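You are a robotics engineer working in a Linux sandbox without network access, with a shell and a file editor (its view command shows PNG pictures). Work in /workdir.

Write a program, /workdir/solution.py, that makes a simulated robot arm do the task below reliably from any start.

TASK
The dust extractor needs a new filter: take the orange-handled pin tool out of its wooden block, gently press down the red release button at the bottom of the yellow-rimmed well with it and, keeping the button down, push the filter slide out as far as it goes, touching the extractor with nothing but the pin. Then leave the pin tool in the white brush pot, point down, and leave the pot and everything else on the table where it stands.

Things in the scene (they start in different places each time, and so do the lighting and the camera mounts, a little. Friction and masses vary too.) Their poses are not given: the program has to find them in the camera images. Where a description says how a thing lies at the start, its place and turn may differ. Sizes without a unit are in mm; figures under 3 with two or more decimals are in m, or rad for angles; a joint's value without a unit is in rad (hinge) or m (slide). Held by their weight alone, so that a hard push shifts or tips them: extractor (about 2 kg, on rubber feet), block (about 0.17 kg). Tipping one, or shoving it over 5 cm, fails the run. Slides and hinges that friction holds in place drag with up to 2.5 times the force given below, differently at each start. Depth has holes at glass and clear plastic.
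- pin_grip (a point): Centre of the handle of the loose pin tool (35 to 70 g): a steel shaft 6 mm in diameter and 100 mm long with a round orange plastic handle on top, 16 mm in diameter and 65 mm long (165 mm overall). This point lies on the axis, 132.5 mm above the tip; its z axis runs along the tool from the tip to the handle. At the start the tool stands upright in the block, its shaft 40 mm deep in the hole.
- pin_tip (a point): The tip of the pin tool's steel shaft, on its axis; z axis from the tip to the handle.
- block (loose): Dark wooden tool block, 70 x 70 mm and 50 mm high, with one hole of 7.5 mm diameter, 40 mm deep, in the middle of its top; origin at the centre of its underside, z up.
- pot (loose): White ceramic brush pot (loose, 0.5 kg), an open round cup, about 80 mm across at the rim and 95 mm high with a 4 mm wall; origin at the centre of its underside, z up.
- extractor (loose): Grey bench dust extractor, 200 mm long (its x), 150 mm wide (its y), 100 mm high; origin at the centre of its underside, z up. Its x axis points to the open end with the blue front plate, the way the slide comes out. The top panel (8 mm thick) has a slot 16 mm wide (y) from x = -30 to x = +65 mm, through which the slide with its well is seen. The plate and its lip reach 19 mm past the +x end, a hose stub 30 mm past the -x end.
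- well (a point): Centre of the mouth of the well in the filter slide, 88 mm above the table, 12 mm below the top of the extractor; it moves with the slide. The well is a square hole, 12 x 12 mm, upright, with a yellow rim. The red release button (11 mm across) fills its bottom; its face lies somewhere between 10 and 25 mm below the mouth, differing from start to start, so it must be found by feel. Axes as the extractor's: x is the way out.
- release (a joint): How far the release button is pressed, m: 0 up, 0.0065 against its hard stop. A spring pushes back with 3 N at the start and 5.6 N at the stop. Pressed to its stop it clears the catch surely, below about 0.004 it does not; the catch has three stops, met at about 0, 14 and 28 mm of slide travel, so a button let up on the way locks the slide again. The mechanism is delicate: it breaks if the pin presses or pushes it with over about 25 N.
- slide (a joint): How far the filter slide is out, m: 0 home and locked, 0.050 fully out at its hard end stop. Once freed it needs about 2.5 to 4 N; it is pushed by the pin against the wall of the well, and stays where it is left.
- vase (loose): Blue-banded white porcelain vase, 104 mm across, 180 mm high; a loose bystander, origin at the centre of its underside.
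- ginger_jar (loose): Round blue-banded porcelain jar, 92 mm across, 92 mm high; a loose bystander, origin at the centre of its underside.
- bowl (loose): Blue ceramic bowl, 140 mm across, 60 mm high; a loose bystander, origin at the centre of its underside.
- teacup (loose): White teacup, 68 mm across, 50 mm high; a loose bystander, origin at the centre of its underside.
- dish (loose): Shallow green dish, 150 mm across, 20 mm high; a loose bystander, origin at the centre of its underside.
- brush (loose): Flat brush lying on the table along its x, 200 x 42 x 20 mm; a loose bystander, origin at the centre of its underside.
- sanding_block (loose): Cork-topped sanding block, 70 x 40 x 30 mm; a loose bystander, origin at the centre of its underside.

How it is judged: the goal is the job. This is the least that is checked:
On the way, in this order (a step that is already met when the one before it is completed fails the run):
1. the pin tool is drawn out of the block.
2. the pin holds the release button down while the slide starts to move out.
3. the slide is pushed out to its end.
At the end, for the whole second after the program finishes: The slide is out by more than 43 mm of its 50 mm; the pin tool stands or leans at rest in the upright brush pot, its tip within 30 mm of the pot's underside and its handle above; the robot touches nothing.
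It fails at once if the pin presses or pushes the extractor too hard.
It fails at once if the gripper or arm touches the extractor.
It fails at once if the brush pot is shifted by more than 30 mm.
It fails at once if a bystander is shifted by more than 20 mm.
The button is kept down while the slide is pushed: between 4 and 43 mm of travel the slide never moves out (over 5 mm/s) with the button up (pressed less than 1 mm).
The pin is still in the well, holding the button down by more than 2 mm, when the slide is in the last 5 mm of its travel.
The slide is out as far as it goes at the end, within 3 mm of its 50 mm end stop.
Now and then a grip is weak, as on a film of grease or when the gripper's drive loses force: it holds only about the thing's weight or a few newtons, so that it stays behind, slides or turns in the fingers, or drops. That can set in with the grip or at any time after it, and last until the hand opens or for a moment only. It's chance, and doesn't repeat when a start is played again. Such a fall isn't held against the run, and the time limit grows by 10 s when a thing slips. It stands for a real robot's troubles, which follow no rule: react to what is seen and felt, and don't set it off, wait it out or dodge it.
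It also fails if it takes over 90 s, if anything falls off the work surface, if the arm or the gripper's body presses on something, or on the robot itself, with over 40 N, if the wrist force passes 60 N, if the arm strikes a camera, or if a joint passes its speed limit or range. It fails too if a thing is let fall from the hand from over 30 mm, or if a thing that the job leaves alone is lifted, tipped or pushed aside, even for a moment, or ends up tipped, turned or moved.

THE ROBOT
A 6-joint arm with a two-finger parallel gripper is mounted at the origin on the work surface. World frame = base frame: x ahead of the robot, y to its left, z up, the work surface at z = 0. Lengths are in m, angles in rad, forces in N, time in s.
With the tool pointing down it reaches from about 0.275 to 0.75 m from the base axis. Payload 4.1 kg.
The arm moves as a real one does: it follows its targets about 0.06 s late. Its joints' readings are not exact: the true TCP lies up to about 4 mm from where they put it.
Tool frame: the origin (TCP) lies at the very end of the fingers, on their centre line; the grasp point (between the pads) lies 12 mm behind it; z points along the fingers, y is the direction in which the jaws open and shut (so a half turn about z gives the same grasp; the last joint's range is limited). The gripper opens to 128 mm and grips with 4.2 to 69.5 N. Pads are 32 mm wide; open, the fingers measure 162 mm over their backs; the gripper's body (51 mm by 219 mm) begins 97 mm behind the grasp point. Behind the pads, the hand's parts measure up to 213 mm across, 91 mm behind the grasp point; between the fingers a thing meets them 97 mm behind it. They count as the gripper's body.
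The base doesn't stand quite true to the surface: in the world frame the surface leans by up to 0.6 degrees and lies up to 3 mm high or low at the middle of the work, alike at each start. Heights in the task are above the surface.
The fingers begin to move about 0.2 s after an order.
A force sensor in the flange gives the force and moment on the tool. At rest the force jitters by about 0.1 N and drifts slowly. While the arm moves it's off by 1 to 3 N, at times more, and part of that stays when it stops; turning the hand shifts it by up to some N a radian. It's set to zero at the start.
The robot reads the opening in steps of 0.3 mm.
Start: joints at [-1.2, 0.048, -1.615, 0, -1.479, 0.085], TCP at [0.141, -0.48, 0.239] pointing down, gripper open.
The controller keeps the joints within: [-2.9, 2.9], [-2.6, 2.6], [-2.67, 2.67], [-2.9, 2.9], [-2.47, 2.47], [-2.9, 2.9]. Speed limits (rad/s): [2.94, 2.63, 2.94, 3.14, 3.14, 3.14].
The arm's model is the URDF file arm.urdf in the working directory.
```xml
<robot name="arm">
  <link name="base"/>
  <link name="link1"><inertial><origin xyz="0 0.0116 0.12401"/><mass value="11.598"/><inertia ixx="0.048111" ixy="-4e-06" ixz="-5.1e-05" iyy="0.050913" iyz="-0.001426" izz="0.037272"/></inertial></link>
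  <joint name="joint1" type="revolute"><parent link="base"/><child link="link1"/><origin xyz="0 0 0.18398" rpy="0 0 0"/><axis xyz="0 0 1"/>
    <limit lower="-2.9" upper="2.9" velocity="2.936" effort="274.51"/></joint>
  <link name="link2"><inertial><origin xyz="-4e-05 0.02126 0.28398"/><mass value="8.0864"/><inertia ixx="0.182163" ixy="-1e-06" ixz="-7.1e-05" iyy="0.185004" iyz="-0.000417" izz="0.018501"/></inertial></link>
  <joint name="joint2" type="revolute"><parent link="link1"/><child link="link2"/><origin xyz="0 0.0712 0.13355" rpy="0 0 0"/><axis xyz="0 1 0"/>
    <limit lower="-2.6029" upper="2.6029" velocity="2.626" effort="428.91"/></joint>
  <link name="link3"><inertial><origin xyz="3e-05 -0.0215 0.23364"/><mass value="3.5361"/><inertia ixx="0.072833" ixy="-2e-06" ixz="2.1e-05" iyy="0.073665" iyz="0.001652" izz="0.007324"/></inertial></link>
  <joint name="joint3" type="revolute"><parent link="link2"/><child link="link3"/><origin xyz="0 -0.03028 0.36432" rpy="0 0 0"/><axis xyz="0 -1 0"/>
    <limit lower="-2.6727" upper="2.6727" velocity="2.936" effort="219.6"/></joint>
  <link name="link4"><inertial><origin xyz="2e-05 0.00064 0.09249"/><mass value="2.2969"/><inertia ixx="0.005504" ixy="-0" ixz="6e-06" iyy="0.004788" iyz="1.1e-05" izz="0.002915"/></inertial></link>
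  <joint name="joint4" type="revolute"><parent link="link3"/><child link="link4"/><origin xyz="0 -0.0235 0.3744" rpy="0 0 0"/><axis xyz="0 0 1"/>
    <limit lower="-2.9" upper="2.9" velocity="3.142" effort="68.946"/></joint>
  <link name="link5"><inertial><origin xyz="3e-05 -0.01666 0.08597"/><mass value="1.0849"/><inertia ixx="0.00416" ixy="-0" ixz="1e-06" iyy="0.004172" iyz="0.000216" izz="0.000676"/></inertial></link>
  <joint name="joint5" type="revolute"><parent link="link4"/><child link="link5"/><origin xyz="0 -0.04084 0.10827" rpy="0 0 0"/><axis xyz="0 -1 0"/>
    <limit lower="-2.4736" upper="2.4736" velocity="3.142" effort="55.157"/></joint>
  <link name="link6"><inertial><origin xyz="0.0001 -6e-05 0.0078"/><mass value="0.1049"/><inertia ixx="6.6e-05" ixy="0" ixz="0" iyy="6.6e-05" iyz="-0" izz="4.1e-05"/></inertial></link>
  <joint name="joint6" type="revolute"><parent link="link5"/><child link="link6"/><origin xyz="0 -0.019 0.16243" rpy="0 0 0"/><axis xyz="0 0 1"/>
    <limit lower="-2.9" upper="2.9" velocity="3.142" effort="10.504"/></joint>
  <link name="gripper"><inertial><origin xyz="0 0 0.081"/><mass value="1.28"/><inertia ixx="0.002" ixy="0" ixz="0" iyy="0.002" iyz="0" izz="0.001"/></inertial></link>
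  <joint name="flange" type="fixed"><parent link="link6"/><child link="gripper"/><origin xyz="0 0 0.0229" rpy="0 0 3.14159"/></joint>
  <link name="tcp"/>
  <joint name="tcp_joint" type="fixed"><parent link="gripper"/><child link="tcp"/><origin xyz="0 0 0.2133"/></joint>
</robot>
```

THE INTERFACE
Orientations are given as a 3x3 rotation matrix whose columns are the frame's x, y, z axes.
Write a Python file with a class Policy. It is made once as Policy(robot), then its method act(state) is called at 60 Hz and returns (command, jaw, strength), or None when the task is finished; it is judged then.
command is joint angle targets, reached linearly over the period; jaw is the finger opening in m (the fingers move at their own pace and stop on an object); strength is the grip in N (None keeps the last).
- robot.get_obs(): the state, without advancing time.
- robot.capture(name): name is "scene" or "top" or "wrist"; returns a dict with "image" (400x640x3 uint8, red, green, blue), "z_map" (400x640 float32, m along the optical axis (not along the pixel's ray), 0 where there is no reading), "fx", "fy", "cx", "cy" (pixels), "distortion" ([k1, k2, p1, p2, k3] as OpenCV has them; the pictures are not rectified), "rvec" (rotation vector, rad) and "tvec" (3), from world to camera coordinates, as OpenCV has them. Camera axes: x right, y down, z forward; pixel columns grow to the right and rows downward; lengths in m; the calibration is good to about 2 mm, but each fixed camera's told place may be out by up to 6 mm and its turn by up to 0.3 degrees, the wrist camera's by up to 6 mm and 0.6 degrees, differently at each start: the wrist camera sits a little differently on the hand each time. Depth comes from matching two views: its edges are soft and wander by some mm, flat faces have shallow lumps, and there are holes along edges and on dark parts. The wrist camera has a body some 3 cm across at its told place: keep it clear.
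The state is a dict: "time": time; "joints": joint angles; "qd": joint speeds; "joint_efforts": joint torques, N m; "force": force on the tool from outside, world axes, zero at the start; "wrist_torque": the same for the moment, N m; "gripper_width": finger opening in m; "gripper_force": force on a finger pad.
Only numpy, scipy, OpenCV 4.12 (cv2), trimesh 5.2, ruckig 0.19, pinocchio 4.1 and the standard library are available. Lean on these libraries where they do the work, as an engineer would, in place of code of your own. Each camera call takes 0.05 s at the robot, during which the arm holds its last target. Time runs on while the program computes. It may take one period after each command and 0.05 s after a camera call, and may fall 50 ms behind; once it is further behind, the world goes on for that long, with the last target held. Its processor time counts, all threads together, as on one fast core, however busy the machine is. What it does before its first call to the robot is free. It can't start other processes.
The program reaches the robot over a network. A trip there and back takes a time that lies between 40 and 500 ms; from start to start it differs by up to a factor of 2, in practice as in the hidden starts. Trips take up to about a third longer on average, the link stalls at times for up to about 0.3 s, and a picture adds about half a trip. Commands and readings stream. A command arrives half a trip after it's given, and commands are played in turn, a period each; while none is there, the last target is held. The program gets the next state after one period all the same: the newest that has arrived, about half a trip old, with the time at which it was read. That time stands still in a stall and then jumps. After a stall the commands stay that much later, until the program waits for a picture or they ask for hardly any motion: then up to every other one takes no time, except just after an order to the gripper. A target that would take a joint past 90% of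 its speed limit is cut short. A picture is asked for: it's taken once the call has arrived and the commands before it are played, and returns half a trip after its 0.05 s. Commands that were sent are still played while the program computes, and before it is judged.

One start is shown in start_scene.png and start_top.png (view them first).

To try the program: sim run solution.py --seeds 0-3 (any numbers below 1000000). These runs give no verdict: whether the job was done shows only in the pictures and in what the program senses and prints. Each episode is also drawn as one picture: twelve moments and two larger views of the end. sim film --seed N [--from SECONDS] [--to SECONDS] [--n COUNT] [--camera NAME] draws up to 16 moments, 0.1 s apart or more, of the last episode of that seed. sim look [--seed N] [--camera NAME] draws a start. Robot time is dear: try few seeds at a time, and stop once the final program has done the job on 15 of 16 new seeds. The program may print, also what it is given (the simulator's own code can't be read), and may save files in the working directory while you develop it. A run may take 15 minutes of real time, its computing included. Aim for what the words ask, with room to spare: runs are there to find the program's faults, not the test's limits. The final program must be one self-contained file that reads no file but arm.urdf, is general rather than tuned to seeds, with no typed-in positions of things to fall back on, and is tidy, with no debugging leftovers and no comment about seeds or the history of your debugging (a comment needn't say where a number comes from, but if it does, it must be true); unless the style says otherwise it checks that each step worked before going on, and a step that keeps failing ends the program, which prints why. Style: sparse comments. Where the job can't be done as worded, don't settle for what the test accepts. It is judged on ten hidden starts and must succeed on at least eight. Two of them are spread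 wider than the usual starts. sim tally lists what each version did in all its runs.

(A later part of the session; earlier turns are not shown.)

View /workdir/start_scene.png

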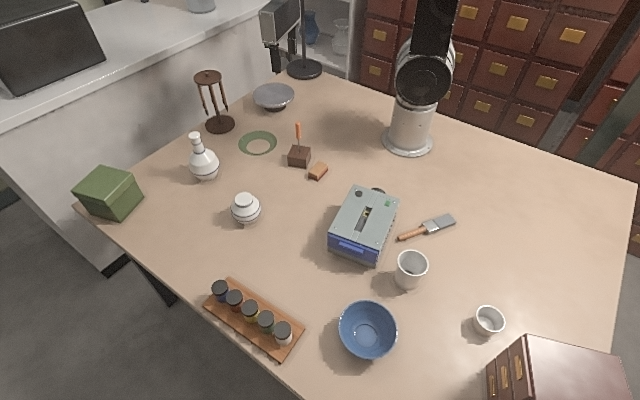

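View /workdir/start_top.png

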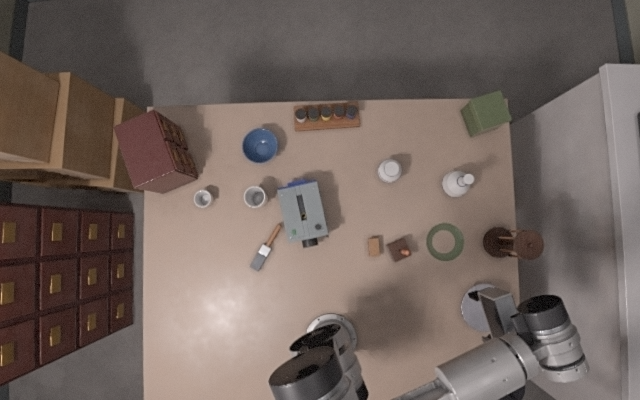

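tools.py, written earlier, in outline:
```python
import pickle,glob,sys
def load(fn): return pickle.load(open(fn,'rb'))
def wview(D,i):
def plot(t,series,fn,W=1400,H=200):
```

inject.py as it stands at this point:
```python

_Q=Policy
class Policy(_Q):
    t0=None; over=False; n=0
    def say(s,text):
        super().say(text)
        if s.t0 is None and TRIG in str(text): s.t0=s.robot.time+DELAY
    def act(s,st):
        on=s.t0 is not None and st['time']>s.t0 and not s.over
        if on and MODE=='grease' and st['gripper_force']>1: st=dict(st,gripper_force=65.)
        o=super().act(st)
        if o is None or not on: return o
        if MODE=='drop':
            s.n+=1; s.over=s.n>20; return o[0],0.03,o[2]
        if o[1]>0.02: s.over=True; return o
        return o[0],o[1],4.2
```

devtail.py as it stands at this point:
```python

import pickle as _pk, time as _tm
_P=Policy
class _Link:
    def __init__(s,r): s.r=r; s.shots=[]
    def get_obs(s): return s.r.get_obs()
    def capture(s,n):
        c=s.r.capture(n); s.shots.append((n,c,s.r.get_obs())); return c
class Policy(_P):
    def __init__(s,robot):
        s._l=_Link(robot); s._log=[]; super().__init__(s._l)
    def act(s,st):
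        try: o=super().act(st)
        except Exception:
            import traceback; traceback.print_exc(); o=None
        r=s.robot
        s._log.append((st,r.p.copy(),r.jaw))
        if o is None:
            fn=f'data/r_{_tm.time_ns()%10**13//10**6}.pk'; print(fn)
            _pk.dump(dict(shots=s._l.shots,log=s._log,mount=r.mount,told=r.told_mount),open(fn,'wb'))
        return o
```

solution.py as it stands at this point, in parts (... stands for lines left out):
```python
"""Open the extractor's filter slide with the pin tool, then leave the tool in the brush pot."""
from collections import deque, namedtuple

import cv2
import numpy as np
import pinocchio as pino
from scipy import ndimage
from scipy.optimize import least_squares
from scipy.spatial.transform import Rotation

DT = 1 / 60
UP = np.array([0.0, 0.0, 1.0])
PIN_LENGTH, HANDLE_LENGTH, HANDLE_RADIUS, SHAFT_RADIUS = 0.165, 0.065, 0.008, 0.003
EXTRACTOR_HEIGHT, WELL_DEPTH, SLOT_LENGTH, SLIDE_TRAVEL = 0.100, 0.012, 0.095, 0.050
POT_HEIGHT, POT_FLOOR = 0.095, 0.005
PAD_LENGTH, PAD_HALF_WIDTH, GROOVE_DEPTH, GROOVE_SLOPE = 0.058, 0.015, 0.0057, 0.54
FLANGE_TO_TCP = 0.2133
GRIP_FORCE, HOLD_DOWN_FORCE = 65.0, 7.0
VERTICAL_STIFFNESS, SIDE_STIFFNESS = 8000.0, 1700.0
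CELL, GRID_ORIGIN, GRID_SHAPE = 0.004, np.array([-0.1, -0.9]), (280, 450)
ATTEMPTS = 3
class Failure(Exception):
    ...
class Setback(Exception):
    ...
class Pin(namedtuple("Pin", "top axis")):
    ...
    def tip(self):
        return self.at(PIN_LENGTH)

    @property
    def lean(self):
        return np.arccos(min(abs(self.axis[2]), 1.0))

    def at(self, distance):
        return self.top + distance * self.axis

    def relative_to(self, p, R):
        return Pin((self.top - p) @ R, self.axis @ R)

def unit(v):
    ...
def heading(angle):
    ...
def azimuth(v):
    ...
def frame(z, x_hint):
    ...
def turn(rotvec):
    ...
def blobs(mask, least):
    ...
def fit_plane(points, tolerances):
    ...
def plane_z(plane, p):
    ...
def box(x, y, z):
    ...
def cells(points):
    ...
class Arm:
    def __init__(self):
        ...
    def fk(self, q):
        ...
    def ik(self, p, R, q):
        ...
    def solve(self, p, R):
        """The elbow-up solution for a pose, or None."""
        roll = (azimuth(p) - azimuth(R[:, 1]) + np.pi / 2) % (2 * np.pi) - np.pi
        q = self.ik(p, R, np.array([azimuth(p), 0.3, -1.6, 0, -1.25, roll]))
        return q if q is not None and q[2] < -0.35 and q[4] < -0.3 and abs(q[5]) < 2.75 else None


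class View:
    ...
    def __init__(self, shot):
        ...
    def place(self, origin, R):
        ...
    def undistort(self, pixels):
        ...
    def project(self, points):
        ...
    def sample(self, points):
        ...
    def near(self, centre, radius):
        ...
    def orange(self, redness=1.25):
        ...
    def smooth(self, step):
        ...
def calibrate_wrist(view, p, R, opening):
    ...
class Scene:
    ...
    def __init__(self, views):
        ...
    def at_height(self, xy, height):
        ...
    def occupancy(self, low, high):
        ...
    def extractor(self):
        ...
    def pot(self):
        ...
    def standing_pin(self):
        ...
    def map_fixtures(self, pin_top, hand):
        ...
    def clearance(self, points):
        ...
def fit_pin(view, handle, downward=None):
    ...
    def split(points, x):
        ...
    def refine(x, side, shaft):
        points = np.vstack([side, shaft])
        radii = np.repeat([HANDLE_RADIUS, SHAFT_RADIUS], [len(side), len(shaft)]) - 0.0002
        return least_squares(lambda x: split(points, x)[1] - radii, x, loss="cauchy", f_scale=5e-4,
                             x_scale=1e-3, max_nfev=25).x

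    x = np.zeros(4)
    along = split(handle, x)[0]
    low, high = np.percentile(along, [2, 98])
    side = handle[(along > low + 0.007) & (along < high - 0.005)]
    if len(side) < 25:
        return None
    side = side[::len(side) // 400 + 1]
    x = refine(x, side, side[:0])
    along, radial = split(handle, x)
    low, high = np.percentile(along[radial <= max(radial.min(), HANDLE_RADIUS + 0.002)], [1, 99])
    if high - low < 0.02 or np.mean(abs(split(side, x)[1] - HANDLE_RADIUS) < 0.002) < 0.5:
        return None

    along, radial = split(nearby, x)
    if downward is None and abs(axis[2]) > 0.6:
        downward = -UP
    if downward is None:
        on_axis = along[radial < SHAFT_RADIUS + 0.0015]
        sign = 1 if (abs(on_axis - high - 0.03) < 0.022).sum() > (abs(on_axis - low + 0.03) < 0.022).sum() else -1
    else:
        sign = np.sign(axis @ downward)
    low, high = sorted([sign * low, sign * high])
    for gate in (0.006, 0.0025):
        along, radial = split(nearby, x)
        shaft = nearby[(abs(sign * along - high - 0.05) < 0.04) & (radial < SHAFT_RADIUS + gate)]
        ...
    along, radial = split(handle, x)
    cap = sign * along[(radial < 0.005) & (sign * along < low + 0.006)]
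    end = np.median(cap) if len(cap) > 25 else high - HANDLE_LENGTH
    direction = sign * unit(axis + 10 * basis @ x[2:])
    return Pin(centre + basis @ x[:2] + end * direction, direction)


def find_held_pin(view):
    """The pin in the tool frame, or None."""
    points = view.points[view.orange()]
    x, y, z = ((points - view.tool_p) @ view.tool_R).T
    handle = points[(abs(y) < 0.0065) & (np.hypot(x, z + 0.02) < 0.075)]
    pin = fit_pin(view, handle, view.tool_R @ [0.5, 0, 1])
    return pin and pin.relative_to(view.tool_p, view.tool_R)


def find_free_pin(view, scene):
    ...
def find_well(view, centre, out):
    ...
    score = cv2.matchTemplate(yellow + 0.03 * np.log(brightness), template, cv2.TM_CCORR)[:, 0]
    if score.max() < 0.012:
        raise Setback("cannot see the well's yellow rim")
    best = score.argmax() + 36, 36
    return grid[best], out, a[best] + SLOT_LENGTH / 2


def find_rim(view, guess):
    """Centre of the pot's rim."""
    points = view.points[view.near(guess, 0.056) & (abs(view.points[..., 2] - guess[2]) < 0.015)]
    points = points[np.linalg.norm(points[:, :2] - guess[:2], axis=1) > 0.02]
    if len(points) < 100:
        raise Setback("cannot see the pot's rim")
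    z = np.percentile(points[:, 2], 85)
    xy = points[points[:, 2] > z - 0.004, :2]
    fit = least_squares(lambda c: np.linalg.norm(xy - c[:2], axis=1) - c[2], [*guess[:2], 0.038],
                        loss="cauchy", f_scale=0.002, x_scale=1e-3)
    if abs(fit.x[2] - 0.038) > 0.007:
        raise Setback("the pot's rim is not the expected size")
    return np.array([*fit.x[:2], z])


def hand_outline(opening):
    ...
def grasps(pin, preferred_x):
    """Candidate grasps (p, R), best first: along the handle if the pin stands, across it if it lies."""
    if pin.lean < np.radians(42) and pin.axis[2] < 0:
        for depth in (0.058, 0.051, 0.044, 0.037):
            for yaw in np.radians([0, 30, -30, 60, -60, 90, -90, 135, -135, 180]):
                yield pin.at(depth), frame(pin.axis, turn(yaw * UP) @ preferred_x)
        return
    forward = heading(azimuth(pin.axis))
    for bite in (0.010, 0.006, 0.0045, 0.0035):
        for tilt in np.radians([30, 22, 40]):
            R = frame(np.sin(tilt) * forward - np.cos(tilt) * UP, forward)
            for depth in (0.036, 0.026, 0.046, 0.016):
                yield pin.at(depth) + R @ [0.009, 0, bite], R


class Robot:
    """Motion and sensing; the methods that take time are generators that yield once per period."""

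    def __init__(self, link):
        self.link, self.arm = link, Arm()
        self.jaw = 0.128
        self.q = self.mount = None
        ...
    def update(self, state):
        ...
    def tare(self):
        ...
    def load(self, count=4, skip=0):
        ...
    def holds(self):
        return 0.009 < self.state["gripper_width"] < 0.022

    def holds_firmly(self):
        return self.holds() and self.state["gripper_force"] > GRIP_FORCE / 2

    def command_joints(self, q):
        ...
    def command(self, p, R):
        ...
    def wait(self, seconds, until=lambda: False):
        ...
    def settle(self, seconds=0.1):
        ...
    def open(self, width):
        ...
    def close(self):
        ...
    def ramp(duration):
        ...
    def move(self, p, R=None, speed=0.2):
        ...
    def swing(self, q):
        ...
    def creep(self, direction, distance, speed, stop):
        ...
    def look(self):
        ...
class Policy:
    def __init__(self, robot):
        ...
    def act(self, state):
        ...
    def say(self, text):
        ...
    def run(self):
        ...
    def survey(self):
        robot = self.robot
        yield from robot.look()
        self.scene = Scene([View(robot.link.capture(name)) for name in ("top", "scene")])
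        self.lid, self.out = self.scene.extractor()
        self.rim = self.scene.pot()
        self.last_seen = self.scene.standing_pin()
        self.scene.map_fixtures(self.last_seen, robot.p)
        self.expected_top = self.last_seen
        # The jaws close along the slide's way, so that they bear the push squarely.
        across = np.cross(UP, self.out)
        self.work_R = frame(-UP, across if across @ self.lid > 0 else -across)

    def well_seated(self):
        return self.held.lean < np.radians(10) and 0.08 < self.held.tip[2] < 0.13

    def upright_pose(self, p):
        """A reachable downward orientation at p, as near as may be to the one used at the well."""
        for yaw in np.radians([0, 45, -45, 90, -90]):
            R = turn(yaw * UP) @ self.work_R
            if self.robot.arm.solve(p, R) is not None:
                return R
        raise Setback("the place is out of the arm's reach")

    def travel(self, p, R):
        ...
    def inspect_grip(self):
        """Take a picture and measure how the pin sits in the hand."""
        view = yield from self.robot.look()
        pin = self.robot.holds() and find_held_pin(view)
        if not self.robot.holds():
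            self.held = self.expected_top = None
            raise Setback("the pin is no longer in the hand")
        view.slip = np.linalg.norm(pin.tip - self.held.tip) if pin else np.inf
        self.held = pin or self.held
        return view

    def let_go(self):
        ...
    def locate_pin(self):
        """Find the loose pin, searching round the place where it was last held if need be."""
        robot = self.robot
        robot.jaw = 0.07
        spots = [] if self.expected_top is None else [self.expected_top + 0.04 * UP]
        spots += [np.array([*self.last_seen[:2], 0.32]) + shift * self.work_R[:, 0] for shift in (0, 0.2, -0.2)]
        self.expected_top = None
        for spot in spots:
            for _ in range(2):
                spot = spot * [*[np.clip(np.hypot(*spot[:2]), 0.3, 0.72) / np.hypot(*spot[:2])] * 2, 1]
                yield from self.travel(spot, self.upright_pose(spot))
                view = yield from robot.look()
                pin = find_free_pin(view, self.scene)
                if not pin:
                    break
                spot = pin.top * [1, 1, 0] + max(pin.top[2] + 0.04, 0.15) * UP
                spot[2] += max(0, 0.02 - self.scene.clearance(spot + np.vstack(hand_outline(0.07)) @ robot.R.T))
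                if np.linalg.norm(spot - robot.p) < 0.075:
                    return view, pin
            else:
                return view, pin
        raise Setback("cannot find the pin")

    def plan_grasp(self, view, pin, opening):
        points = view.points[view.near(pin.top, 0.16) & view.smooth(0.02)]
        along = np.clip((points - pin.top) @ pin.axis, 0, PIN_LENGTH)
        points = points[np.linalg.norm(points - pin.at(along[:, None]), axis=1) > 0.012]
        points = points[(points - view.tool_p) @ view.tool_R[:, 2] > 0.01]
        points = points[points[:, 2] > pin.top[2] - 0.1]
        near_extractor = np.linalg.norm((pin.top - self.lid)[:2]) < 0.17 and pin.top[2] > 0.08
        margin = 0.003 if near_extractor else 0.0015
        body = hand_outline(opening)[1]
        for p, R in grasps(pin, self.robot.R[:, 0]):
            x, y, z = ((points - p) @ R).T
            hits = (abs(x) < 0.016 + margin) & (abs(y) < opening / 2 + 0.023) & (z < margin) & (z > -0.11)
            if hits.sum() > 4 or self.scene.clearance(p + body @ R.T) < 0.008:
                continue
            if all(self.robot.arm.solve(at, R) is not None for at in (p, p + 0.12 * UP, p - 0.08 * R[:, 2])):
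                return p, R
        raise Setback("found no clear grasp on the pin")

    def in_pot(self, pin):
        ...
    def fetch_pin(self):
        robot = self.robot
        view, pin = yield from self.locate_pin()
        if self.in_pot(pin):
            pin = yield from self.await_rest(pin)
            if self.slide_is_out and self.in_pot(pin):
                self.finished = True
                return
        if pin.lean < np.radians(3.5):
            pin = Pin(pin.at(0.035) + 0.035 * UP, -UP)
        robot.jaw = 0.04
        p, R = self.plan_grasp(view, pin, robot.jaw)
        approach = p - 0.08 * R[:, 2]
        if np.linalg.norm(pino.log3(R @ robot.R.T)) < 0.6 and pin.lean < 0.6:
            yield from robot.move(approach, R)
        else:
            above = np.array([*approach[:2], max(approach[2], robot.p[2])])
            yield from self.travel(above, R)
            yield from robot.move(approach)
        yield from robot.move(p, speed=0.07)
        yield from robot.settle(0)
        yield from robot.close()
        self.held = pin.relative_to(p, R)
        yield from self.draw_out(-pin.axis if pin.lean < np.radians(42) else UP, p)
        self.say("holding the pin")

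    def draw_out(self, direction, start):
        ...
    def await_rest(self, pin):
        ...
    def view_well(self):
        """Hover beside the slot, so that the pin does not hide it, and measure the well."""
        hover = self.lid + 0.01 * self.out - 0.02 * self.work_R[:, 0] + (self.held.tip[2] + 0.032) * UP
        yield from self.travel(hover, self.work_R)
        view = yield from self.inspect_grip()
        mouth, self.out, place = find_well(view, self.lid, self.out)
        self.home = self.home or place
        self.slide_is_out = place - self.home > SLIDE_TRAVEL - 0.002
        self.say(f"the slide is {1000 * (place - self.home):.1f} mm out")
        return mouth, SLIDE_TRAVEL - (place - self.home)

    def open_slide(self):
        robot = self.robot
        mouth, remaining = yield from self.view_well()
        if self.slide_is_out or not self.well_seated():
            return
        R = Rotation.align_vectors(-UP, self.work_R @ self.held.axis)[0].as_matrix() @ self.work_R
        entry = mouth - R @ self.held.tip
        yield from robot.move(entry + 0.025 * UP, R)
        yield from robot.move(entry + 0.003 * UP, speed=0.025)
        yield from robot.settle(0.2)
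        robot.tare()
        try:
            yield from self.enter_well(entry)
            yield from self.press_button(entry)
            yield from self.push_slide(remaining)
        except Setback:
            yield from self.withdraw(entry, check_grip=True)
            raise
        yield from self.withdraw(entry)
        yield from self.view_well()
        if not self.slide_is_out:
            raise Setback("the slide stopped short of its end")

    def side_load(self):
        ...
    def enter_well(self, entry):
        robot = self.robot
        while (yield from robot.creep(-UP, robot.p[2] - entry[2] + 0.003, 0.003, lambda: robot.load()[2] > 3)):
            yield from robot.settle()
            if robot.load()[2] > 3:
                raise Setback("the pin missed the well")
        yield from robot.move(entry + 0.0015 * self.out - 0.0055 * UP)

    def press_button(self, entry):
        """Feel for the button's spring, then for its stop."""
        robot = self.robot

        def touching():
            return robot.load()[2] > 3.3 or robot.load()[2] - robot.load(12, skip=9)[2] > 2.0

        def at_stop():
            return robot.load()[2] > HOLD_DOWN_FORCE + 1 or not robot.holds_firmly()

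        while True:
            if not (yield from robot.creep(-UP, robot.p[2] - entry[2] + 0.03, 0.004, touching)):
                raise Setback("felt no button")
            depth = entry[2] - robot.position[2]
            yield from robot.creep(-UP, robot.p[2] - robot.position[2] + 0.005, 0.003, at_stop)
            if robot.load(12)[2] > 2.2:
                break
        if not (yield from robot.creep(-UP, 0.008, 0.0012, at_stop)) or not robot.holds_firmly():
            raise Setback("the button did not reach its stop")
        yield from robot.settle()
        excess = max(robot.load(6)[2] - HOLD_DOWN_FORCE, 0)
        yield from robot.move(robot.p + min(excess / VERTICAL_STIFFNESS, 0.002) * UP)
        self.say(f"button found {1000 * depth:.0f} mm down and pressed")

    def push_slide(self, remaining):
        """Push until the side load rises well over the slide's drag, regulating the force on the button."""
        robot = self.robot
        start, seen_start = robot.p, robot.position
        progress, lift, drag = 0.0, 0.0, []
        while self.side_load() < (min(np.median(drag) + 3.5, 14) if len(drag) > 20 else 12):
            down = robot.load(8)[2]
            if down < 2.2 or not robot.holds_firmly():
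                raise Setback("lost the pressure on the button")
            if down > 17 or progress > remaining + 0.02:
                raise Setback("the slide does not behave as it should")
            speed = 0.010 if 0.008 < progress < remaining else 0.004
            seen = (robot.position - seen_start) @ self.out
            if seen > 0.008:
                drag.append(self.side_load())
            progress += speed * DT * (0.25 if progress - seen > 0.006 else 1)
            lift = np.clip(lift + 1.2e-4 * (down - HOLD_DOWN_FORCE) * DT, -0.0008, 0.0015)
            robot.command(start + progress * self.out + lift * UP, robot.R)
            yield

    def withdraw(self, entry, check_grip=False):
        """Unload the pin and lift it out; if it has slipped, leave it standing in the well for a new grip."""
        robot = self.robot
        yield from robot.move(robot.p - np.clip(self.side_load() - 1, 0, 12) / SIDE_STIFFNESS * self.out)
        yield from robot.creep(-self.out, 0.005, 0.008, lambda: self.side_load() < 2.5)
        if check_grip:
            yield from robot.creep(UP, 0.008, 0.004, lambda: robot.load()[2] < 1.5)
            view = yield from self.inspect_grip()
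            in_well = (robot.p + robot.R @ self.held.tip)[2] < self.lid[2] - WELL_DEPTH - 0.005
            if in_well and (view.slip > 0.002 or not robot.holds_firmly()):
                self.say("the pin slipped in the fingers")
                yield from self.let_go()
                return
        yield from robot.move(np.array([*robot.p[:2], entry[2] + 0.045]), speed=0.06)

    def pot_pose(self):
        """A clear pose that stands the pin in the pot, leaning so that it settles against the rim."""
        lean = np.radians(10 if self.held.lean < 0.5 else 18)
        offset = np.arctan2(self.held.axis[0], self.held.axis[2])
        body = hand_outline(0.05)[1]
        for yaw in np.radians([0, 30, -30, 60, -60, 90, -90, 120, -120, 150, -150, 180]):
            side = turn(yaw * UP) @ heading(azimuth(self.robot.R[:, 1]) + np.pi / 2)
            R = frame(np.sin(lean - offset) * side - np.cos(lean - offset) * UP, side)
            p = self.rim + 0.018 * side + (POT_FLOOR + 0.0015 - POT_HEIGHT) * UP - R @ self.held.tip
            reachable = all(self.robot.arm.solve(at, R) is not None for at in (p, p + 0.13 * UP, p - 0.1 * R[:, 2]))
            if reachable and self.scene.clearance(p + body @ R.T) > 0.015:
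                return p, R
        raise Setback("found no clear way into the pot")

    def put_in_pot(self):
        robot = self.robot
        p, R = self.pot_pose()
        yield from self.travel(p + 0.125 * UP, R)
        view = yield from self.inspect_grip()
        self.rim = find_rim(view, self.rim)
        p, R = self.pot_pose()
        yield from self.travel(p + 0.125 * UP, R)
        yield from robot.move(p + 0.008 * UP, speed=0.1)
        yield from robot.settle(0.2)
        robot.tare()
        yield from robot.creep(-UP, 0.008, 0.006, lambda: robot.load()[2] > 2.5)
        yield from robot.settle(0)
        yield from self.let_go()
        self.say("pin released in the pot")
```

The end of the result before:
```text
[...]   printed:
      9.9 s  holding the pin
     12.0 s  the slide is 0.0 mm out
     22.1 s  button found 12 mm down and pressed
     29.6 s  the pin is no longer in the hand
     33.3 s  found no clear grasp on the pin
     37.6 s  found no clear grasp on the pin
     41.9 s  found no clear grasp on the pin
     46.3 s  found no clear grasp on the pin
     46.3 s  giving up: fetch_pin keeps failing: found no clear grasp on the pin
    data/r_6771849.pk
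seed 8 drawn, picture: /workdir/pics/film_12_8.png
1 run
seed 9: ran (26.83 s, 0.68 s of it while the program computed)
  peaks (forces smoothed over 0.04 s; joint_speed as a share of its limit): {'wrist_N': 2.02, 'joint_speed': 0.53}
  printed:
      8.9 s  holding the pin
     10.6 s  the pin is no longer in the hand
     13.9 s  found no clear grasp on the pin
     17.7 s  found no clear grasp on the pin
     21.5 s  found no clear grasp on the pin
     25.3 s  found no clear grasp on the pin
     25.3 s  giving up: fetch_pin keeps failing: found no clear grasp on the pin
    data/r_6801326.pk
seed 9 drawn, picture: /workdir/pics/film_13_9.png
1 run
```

```bash
cd /workdir; python -c "
from tools import *
D=load('data/r_6771849.pk');trace(D,20,32,'m2.png')
I=[s[1]['image'][...,::-1] for s in D['shots'] if s[0]=='wrist']
D=load('data/r_6801326.pk')
J=[s[1]['image'][...,::-1] for s in D['shots'] if s[0]=='wrist']
cv2.imwrite('m.png',np.vstack([np.hstack(I[3:5]),np.hstack(I[5:7]),np.hstack(J[4:6])]))"
```

View /workdir/m.png

View /workdir/m2.png

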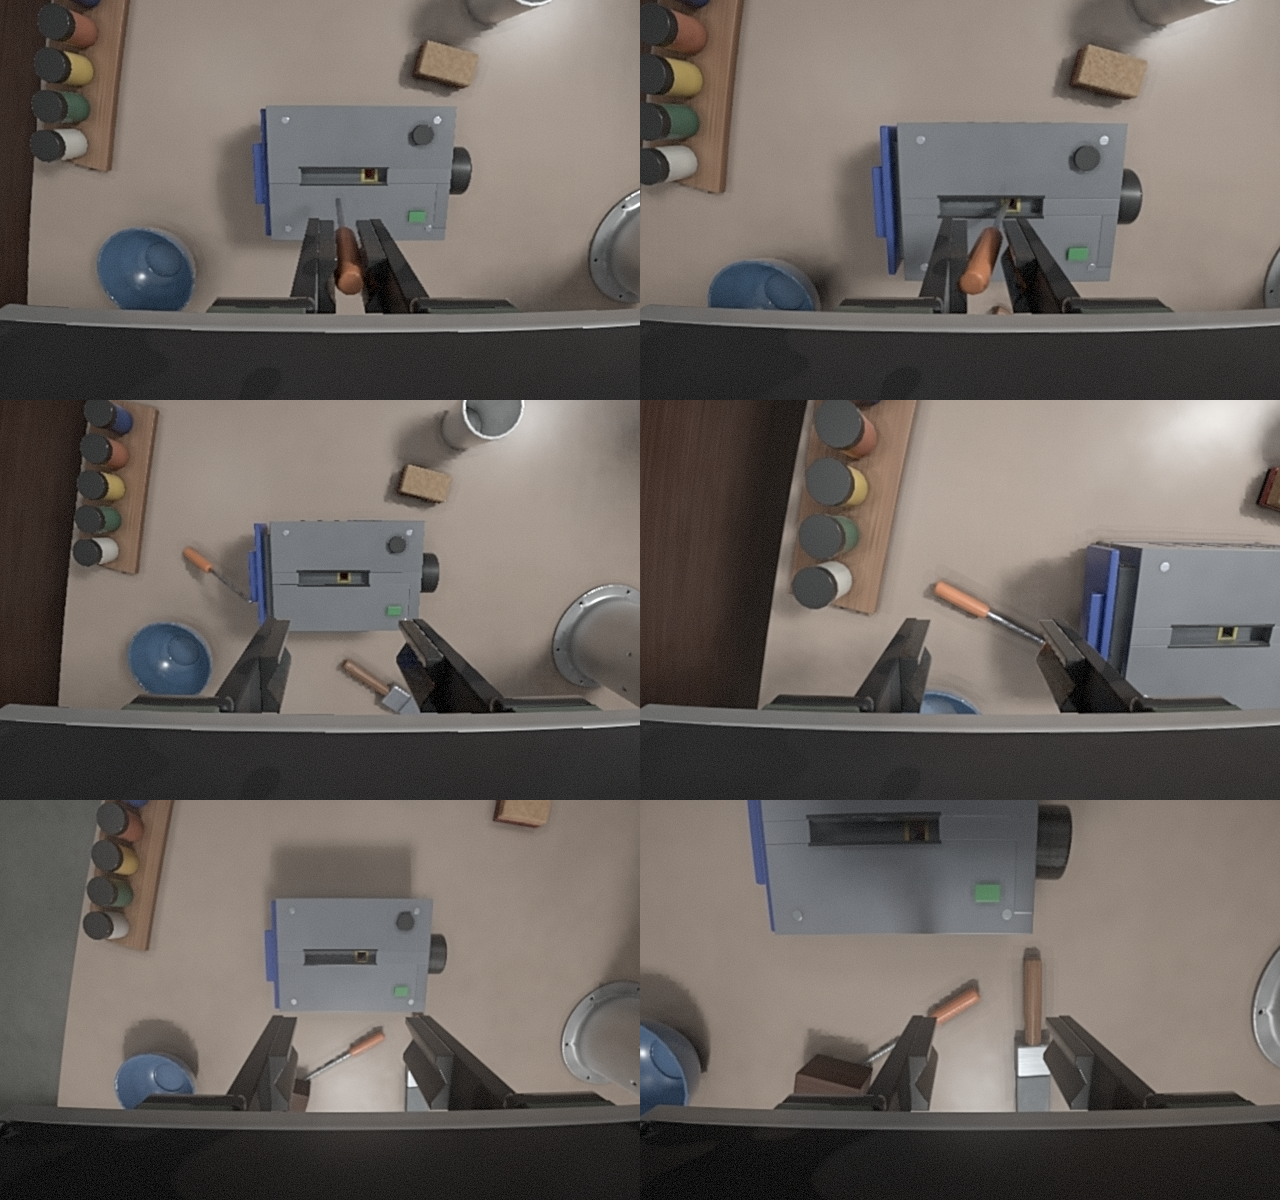

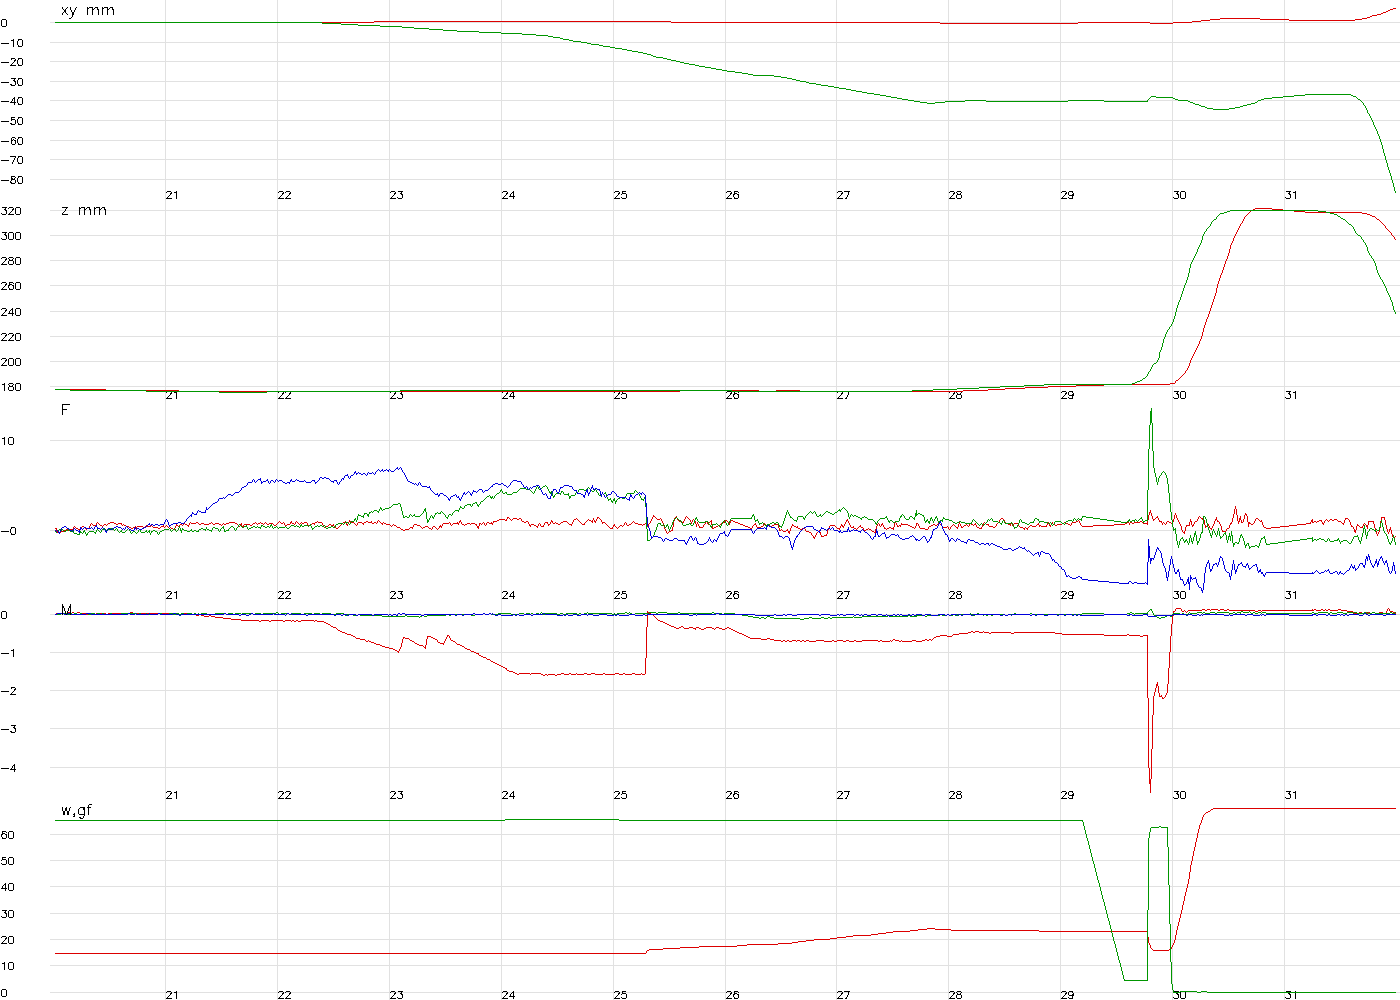

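```bash
cd /workdir; cat > t5.py <<'E'
from tools import *
for fn,i in (('data/r_6771849.pk',6),('data/r_6801326.pk',5),('data/r_6801326.pk',4)):
    D=load(fn);S=Scene([View(s[1]) for s in D['shots'] if s[0]!='wrist']);c,out=S.extractor();top=S.standing_pin();S.map_fixtures(top,D['log'][0][1])
    view=wview(D,i);pin=find_free_pin(view,S);print(pin,pin.tip)
    points = view.points[view.near(pin.top, 0.16) & view.smooth(0.02)]
    along = np.clip((points - pin.top) @ pin.axis, 0, PIN_LENGTH)
    points = points[np.linalg.norm(points - pin.at(along[:, None]), axis=1) > 0.012]
    print(np.percentile(points[np.linalg.norm(points-pin.top,axis=1)<.04,2],[1,50,99]))
    for p,R in list(grasps(pin,None))[::4]:
        x, y, z = ((points - p) @ R).T;margin=.0015
        hits = (abs(x) < 0.016 + margin) & (abs(y) < .043) & (z < margin) & (z > -0.11)
        print(hits.sum(),round(S.clearance(p+hand_outline(.04)[1]@R.T),3),[arm.solve(at, R) is not None for at in (p, p + 0.12 * UP, p - 0.08 * R[:, 2])])
E
python t5.py
```

```text
Pin(top=array([0.7634, 0.0778, 0.0083]), axis=array([-0.9795,  0.1982, -0.0357])) [0.6018 0.1105 0.0024]
[-0.0047 -0.0029 -0.0009]
563 0.029 [False, False, False]
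663 0.032 [False, False, False]
493 0.029 [False, False, False]
170 0.032 [False, False, False]
133 0.036 [False, False, False]
177 0.032 [False, False, False]
49 0.034 [False, False, False]
12 0.037 [False, False, False]
85 0.033 [False, False, False]
7 0.035 [False, False, False]
1 0.038 [False, False, False]
38 0.034 [False, False, False]
Pin(top=array([0.4429, 0.1857, 0.0066]), axis=array([-0.624 , -0.7783,  0.0701])) [0.3399 0.0573 0.0182]
[-0.0023 -0.0005  0.0015]
553 -0.01 [False, False, False]
638 -0.012 [False, False, False]
494 -0.014 [False, False, False]
158 -0.003 [False, False, False]
107 -0.008 [False, False, False]
175 -0.003 [False, False, False]
32 -0.001 [False, False, False]
8 -0.007 [False, False, False]
69 -0.002 [False, False, False]
6 -0.001 [False, False, False]
2 -0.006 [False, False, False]
21 -0.001 [False, False, False]
Pin(top=array([0.3997, 0.1299, 0.011 ]), axis=array([ 0.593 ,  0.8029, -0.0602])) [0.4975 0.2623 0.001 ]
[-0.0022 -0.0001  0.0022]
219 -0.029 [True, True, True]
260 -0.021 [True, True, True]
195 -0.041 [True, True, True]
69 -0.026 [True, True, True]
50 -0.017 [True, True, True]
76 -0.038 [True, True, True]
20 -0.025 [True, True, True]
10 -0.016 [True, True, True]
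35 -0.037 [True, True, True]
5 -0.024 [True, True, True]
2 -0.015 [True, True, True]
16 -0.036 [True, True, True]
```

```bash
cd /workdir; python - <<'E'
def rep(s,a,b):
    assert s.count(a)==1,(s.count(a),a); return s.replace(a,b)
s=open('p1.py').read()
s=rep(s,'''        on_axis = along[radial < SHAFT_RADIUS + 0.0015]
        sign = 1 if (abs(on_axis - high - 0.03) < 0.022).sum() > (abs(on_axis - low + 0.03) < 0.022).sum() else -1
''','''        sideways = abs((nearby - centre - basis @ x[:2]) @ unit(np.cross(UP, axis + 10 * basis @ x[2:])))
        ridges = []
        for beyond in (abs(along - low + 0.025) < 0.018, abs(along - high - 0.025) < 0.018):
            crest, ground = (nearby[beyond & (abs(sideways - at) < 0.003), 2] for at in (0, 0.012))
            ridges.append(np.percentile(crest, 70) - np.median(ground) if min(len(crest), len(ground)) > 10 else 0.002)
        sign = 1 if ridges[1] > ridges[0] else -1
''')
s=rep(s,'def find_held_pin(view):','def find_held_pin(view, expected):')
s=rep(s,'view.tool_R @ [0.5, 0, 1])','view.tool_R @ expected.axis)')
s=rep(s,'''        return q if q is not None and q[2] < -0.35 and q[4] < -0.3 and abs(q[5]) < 2.75 else None
''','''        if q is None or np.hypot(*(p - 0.4 * R[:, 2])[:2]) < 0.25:
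            return None
        return q if q[2] < -0.35 and q[4] < -0.3 and abs(q[5]) < 2.75 else None
''')
s=rep(s,'"""The elbow-up solution for a pose, or None."""','"""The elbow-up solution for a pose, with the wrist clear of the base, or None."""')
open('p1.py','w').write(s)
s=open('p2.py').read()
s=s[:s.index('    for bite in (0.010')]+'''    for tilt, half_turn in product(np.radians([30, 15, 42, 0, -18]), (1, -1)):
        R = frame(np.sin(tilt) * forward - np.cos(tilt) * UP, forward)
        for bite, depth in product((0.010, 0.007, 0.0055, 0.004, 0.003), (0.036, 0.026, 0.016)):
            yield pin.at(depth) + R @ [0.009 * np.sign(tilt), 0, bite], R * [half_turn, half_turn, 1]


'''+s[s.index('class Robot:'):]
s=rep(s,"find_held_pin(view)\n","find_held_pin(view, self.held)\n")
s=rep(s,'''        pin = self.robot.holds() and find_held_pin(view, self.held)
        if not self.robot.holds():
            self.held = self.expected_top = None
            raise Setback("the pin is no longer in the hand")
''','''        if not self.robot.holds():
            self.held = self.expected_top = None
            raise Setback("the pin is no longer in the hand")
        pin = find_held_pin(view, self.held)
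''')
s=rep(s,"0.009 < self.state[\"gripper_width\"] < 0.022","0.009 < self.state[\"gripper_width\"] < 0.03")
s=rep(s,'''        robot.jaw = 0.07
''','''        yield from robot.open(0.07)
''')
a=s.index('        for spot in spots:');b=s.index('    def plan_grasp')
s=s[:a]+'''        for spot in spots:
            for last_look in (False, True):
                reach = np.hypot(*spot[:2])
                spot = np.array([*spot[:2] * np.clip(reach, 0.3, 0.72) / reach, spot[2]])
                R = self.upright_pose(spot)
                spot[2] += max(0, 0.025 - self.scene.clearance(spot + np.vstack(hand_outline(0.07)) @ R.T))
                yield from self.travel(spot, R)
                view = yield from robot.look()
                pin = find_free_pin(view, self.scene)
                if not pin:
                    break
                spot = pin.top + 0.04 * UP if pin.stands else pin.at(0.04) - 0.06 * R[:, 0] + 0.13 * UP
                if last_look or np.linalg.norm(spot - robot.p) < 0.09:
                    return view, pin
        raise Setback("cannot find the pin")

'''+s[b:]
s=s.replace("pin.lean < np.radians(42) and pin.axis[2] < 0","pin.stands").replace("pin.lean < np.radians(42)","pin.stands")
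s=rep(s,"view.near(pin.top, 0.16) & view.smooth","view.near(pin.top, 0.13) & view.smooth")
s=rep(s,'''            x, y, z = ((points - p) @ R).T
            hits = (abs(x) < 0.016 + margin) & (abs(y) < opening / 2 + 0.023) & (z < margin) & (z > -0.11)
            if hits.sum() > 4 or self.scene.clearance(p + body @ R.T) < 0.008:
                continue
            if all(self.robot.arm.solve(at, R) is not None for at in (p, p + 0.12 * UP, p - 0.08 * R[:, 2])):
                return p, R
''','''            if self.scene.clearance(p + body @ R.T) < 0.008:
                continue
            x, y, z = ((points - p) @ R).T
            hits = (abs(x) < 0.016 + margin) & (abs(y) < opening / 2 + 0.023) & (z < margin) & (z > -0.11)
            if hits.sum() <= 4 and self.reachable(p, R) and (pin.stands or self.pot_pose(pin.relative_to(p, R))):
                return p, R
''')
s=rep(s,'''    def upright_pose(self, p):''','''    def reachable(self, p, R):
        return all(self.robot.arm.solve(at, R) is not None for at in (p, p + 0.13 * UP, p - 0.1 * R[:, 2]))

    def upright_pose(self, p):''')
s=rep(s,"robot.jaw = 0.04\n","robot.jaw = 0.036\n")
s=rep(s,'''        hover = self.lid + 0.01 * self.out - 0.02 * self.work_R[:, 0] + (self.held.tip[2] + 0.032) * UP
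''','''        hover = self.well_guess + self.work_R @ [-0.02, -self.robot.mount[0][1], -self.held.tip[2] - 0.032]
''')
s=rep(s,'''        self.home = self.home or place
''','''        self.home = self.home or place
        self.well_guess = mouth + WELL_DEPTH * UP
''')
s=rep(s,'''        self.rim = self.scene.pot()
''','''        self.well_guess = self.lid - 0.01 * self.out
        self.rim = self.scene.pot()
''')
s=rep(s,'''        try:
            yield from self.enter_well(entry)
''','''        yield from self.enter_well(entry)
        try:
''')
s=rep(s,'''            if robot.load()[2] > 3:
                raise''','''            if robot.load()[2] > 3:
                yield from robot.move(entry + 0.045 * UP, speed=0.06)
                raise''')
a=s.index('    def push_slide');b=s.index('    def put_in_pot')
s=s[:a]+'''    def push_slide(self, remaining):
        """Push until the side load rises well over the slide's drag, regulating the force on the button."""
        robot = self.robot
        start, seen_start = robot.p, robot.position
        progress, lift, drag = 0.0, 0.0, []
        while self.side_load() < (min(np.median(drag) + 3.5, 14) if len(drag) > 20 else 12):
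            down = robot.load(10)[2]
            if not robot.holds_firmly() or len(drag) > 20 and self.side_load() < 0.35 * np.median(drag):
                raise Setback("the grip gave way")
            if down < 3.5:
                raise Setback("lost the pressure on the button")
            if down > 17 or progress > remaining + 0.02:
                raise Setback("the slide does not behave as it should")
            speed = 0.010 if 0.008 < progress < remaining + 0.002 else 0.004
            seen = (robot.position - seen_start) @ self.out
            if seen > 0.008:
                drag.append(self.side_load())
            progress += speed * DT * (0.25 if progress - seen > 0.006 else 1)
            lift = np.clip(lift + 1.2e-4 * (down - HOLD_DOWN_FORCE) * DT, -0.0008, 0.0015)
            robot.command(start + progress * self.out + lift * UP, robot.R)
            yield
        if progress < remaining:
            raise Setback("the slide is caught")

    def withdraw(self, entry, check_grip=False):
        """Unload the pin and lift it out; if it has slipped, leave it standing in the well for a new grip."""
        robot = self.robot
        yield from robot.move(robot.p - np.clip(self.side_load() - 1, 0, 12) / SIDE_STIFFNESS * self.out)
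        yield from robot.creep(-self.out, 0.008, 0.008, lambda: self.side_load() < 2.5 and not robot.pried_open())
        self.well_guess = self.well_guess + (robot.p - entry) @ self.out * self.out
        if check_grip:
            yield from robot.creep(UP, 0.008, 0.006, lambda: robot.load()[2] < 1.5)
            view = yield from robot.look()
            pin = find_held_pin(view, self.held)
            if not (pin and robot.holds_firmly() and np.linalg.norm(pin.tip - self.held.tip) < 0.002):
                self.say("the pin slipped in the fingers")
                yield from self.let_go()
                return
        yield from robot.move(np.array([*robot.p[:2], entry[2] + 0.045]), speed=0.06)

    def pot_pose(self, held):
        """A clear pose that stands the pin in the pot, leaning so that it settles against the rim, or None."""
        offset = np.arctan2(held.axis[0], held.axis[2])
        lean = np.radians(10 if abs(offset) < 0.5 else 22 * np.sign(offset))
        body = hand_outline(0.05)[1]
        for yaw in np.radians([0, 30, -30, 60, -60, 90, -90, 120, -120, 150, -150, 180]):
            side = heading(azimuth(self.robot.R[:, 1]) + np.pi / 2 + yaw)
            R = turn((offset - lean) * np.cross(UP, side)) @ frame(-UP, side)
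            p = self.rim + 0.018 * np.sign(lean) * side + (POT_FLOOR + 0.0015 - POT_HEIGHT) * UP - R @ held.tip
            if self.scene.clearance(p + body @ R.T) > 0.02 and self.reachable(p, R):
                return p, R
        return None

    def hover_over_pot(self):
        pose = self.pot_pose(self.held)
        if not pose:
            raise Setback("found no clear way into the pot")
        yield from self.travel(pose[0] + 0.125 * UP, pose[1])
        return pose[0]

'''+s[b:]
s=rep(s,'''        p, R = self.pot_pose()
        yield from self.travel(p + 0.125 * UP, R)
        view = yield from self.inspect_grip()
        self.rim = find_rim(view, self.rim)
        p, R = self.pot_pose()
        yield from self.travel(p + 0.125 * UP, R)
''','''        yield from self.hover_over_pot()
        view = yield from self.inspect_grip()
        self.rim = find_rim(view, self.rim)
        p = yield from self.hover_over_pot()
''')
s=rep(s,'''        return self.holds() and self.state["gripper_force"] > GRIP_FORCE / 2
''','''        return self.holds() and self.state["gripper_force"] > GRIP_FORCE / 2 and not self.pried_open()

    def pried_open(self):
        return self.state["gripper_width"] > 2 * HANDLE_RADIUS + 0.0004
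''')
open('p2.py','w').write(s)
s=open('p1.py').read()
s=rep(s,'''    def at(self, distance):''','''    @property
    def stands(self):
        return self.axis[2] < -np.cos(np.radians(42))

    def at(self, distance):''')
s=rep(s,"from collections import deque, namedtuple\n","from collections import deque, namedtuple\nfrom itertools import product\n")
s=rep(s,'''def find_rim(view, guess):
    """Centre of the pot's rim."""''','''def find_rim(view, guess):
    """Centre of the pot's rim; the guess stands if too little of it shows."""''')
s=rep(s,'''        raise Setback("cannot see the pot's rim")''','''        return guess''')
s=rep(s,'''    if abs(fit.x[2] - 0.038) > 0.007:
        raise Setback("the pot's rim is not the expected size")
    return np.array([*fit.x[:2], z])''','''    return np.array([*fit.x[:2], z]) if abs(fit.x[2] - 0.037) < 0.004 else guess''')
open('p1.py','w').write(s)
s=open('inject.py').read()
s=rep(s,"if o[1]>0.02: s.over=True; return o","if st['gripper_width']>0.04: s.over=True; return o")
s=rep(s,"        o=super().act(st)\n","        s._l.spoof=on and MODE=='grease'\n        o=super().act(st)\n")
open('inject.py','w').write(s)
s=open('devtail.py').read()
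s=rep(s,"def get_obs(s): return s.r.get_obs()","spoof=False\n    def get_obs(s): return dict(s.r.get_obs(),gripper_force=65.) if s.spoof else s.r.get_obs()")
open('devtail.py','w').write(s)
E
cat p1.py p2.py > solution.py
cat > t5.py <<'E'
from tools import *
import time
for fn,i in (('data/r_6771849.pk',6),('data/r_6771849.pk',5),('data/r_6801326.pk',5),('data/r_6801326.pk',4)):
    D=load(fn);S=Scene([View(s[1]) for s in D['shots'] if s[0]!='wrist']);c,out=S.extractor();top=S.standing_pin();S.map_fixtures(top,D['log'][0][1])
    view=wview(D,i);pin=find_free_pin(view,S);print(pin,pin.tip)
    P=Policy(None);P.scene=S;P.lid=c;P.rim=S.pot();P.robot.R=view.tool_R;t=time.time()
    try:
        p,R=P.plan_grasp(view,pin,.036);h=pin.relative_to(p,R);print(p,R[:,2],h,P.pot_pose(h)[1][:,2],time.time()-t)
    except Setback as e: print(e,time.time()-t)
E
python t5.py; . ./inj.sh; inj grease 'button found' 3 8
```

```text
Pin(top=array([0.7634, 0.0778, 0.0083]), axis=array([-0.9795,  0.1982, -0.0357])) [0.6018 0.1105 0.0024]
[0.7477 0.0809 0.0022] [-0.  0. -1.] Pin(top=array([ 0.016 ,  0.    , -0.0061]), axis=array([-0.9994, -0.    ,  0.0357])) [ 0.2707 -0.8722 -0.4075] 0.06326174736022949
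Pin(top=array([0.742 , 0.0714, 0.0017]), axis=array([-0.832 ,  0.1351,  0.5381])) [0.6047 0.0937 0.0905]
found no clear grasp on the pin 0.1809096336364746
Pin(top=array([0.3963, 0.1244, 0.0116]), axis=array([ 0.5893,  0.8058, -0.0588])) [0.4936 0.2574 0.0019]
found no clear grasp on the pin 0.015266180038452148
Pin(top=array([0.3997, 0.1299, 0.011 ]), axis=array([ 0.593 ,  0.8029, -0.0602])) [0.4975 0.2623 0.001 ]
found no clear grasp on the pin 0.008082389831542969
seed 8: stopped at 90.00 s: out of time (90.0 s, 0.33 s of it while the program computed)
  peaks (forces smoothed over 0.04 s; joint_speed as a share of its limit): {'wrist_N': 15.32, 'joint_speed': 0.71}
  printed:
      9.8 s  holding the pin
     11.9 s  the slide is 0.0 mm out
     21.9 s  button found 12 mm down and pressed
     27.9 s  the pin slipped in the fingers
     29.7 s  the grip gave way
     39.7 s  holding the pin
     48.7 s  pin released in the pot
     60.0 s  holding the pin
     63.2 s  the slide is 10.8 mm out
     73.2 s  button found 12 mm down and pressed
     85.3 s  the slide is 50.8 mm out
seed 8 drawn, picture: /workdir/pics/film_14_8.png
1 run
```

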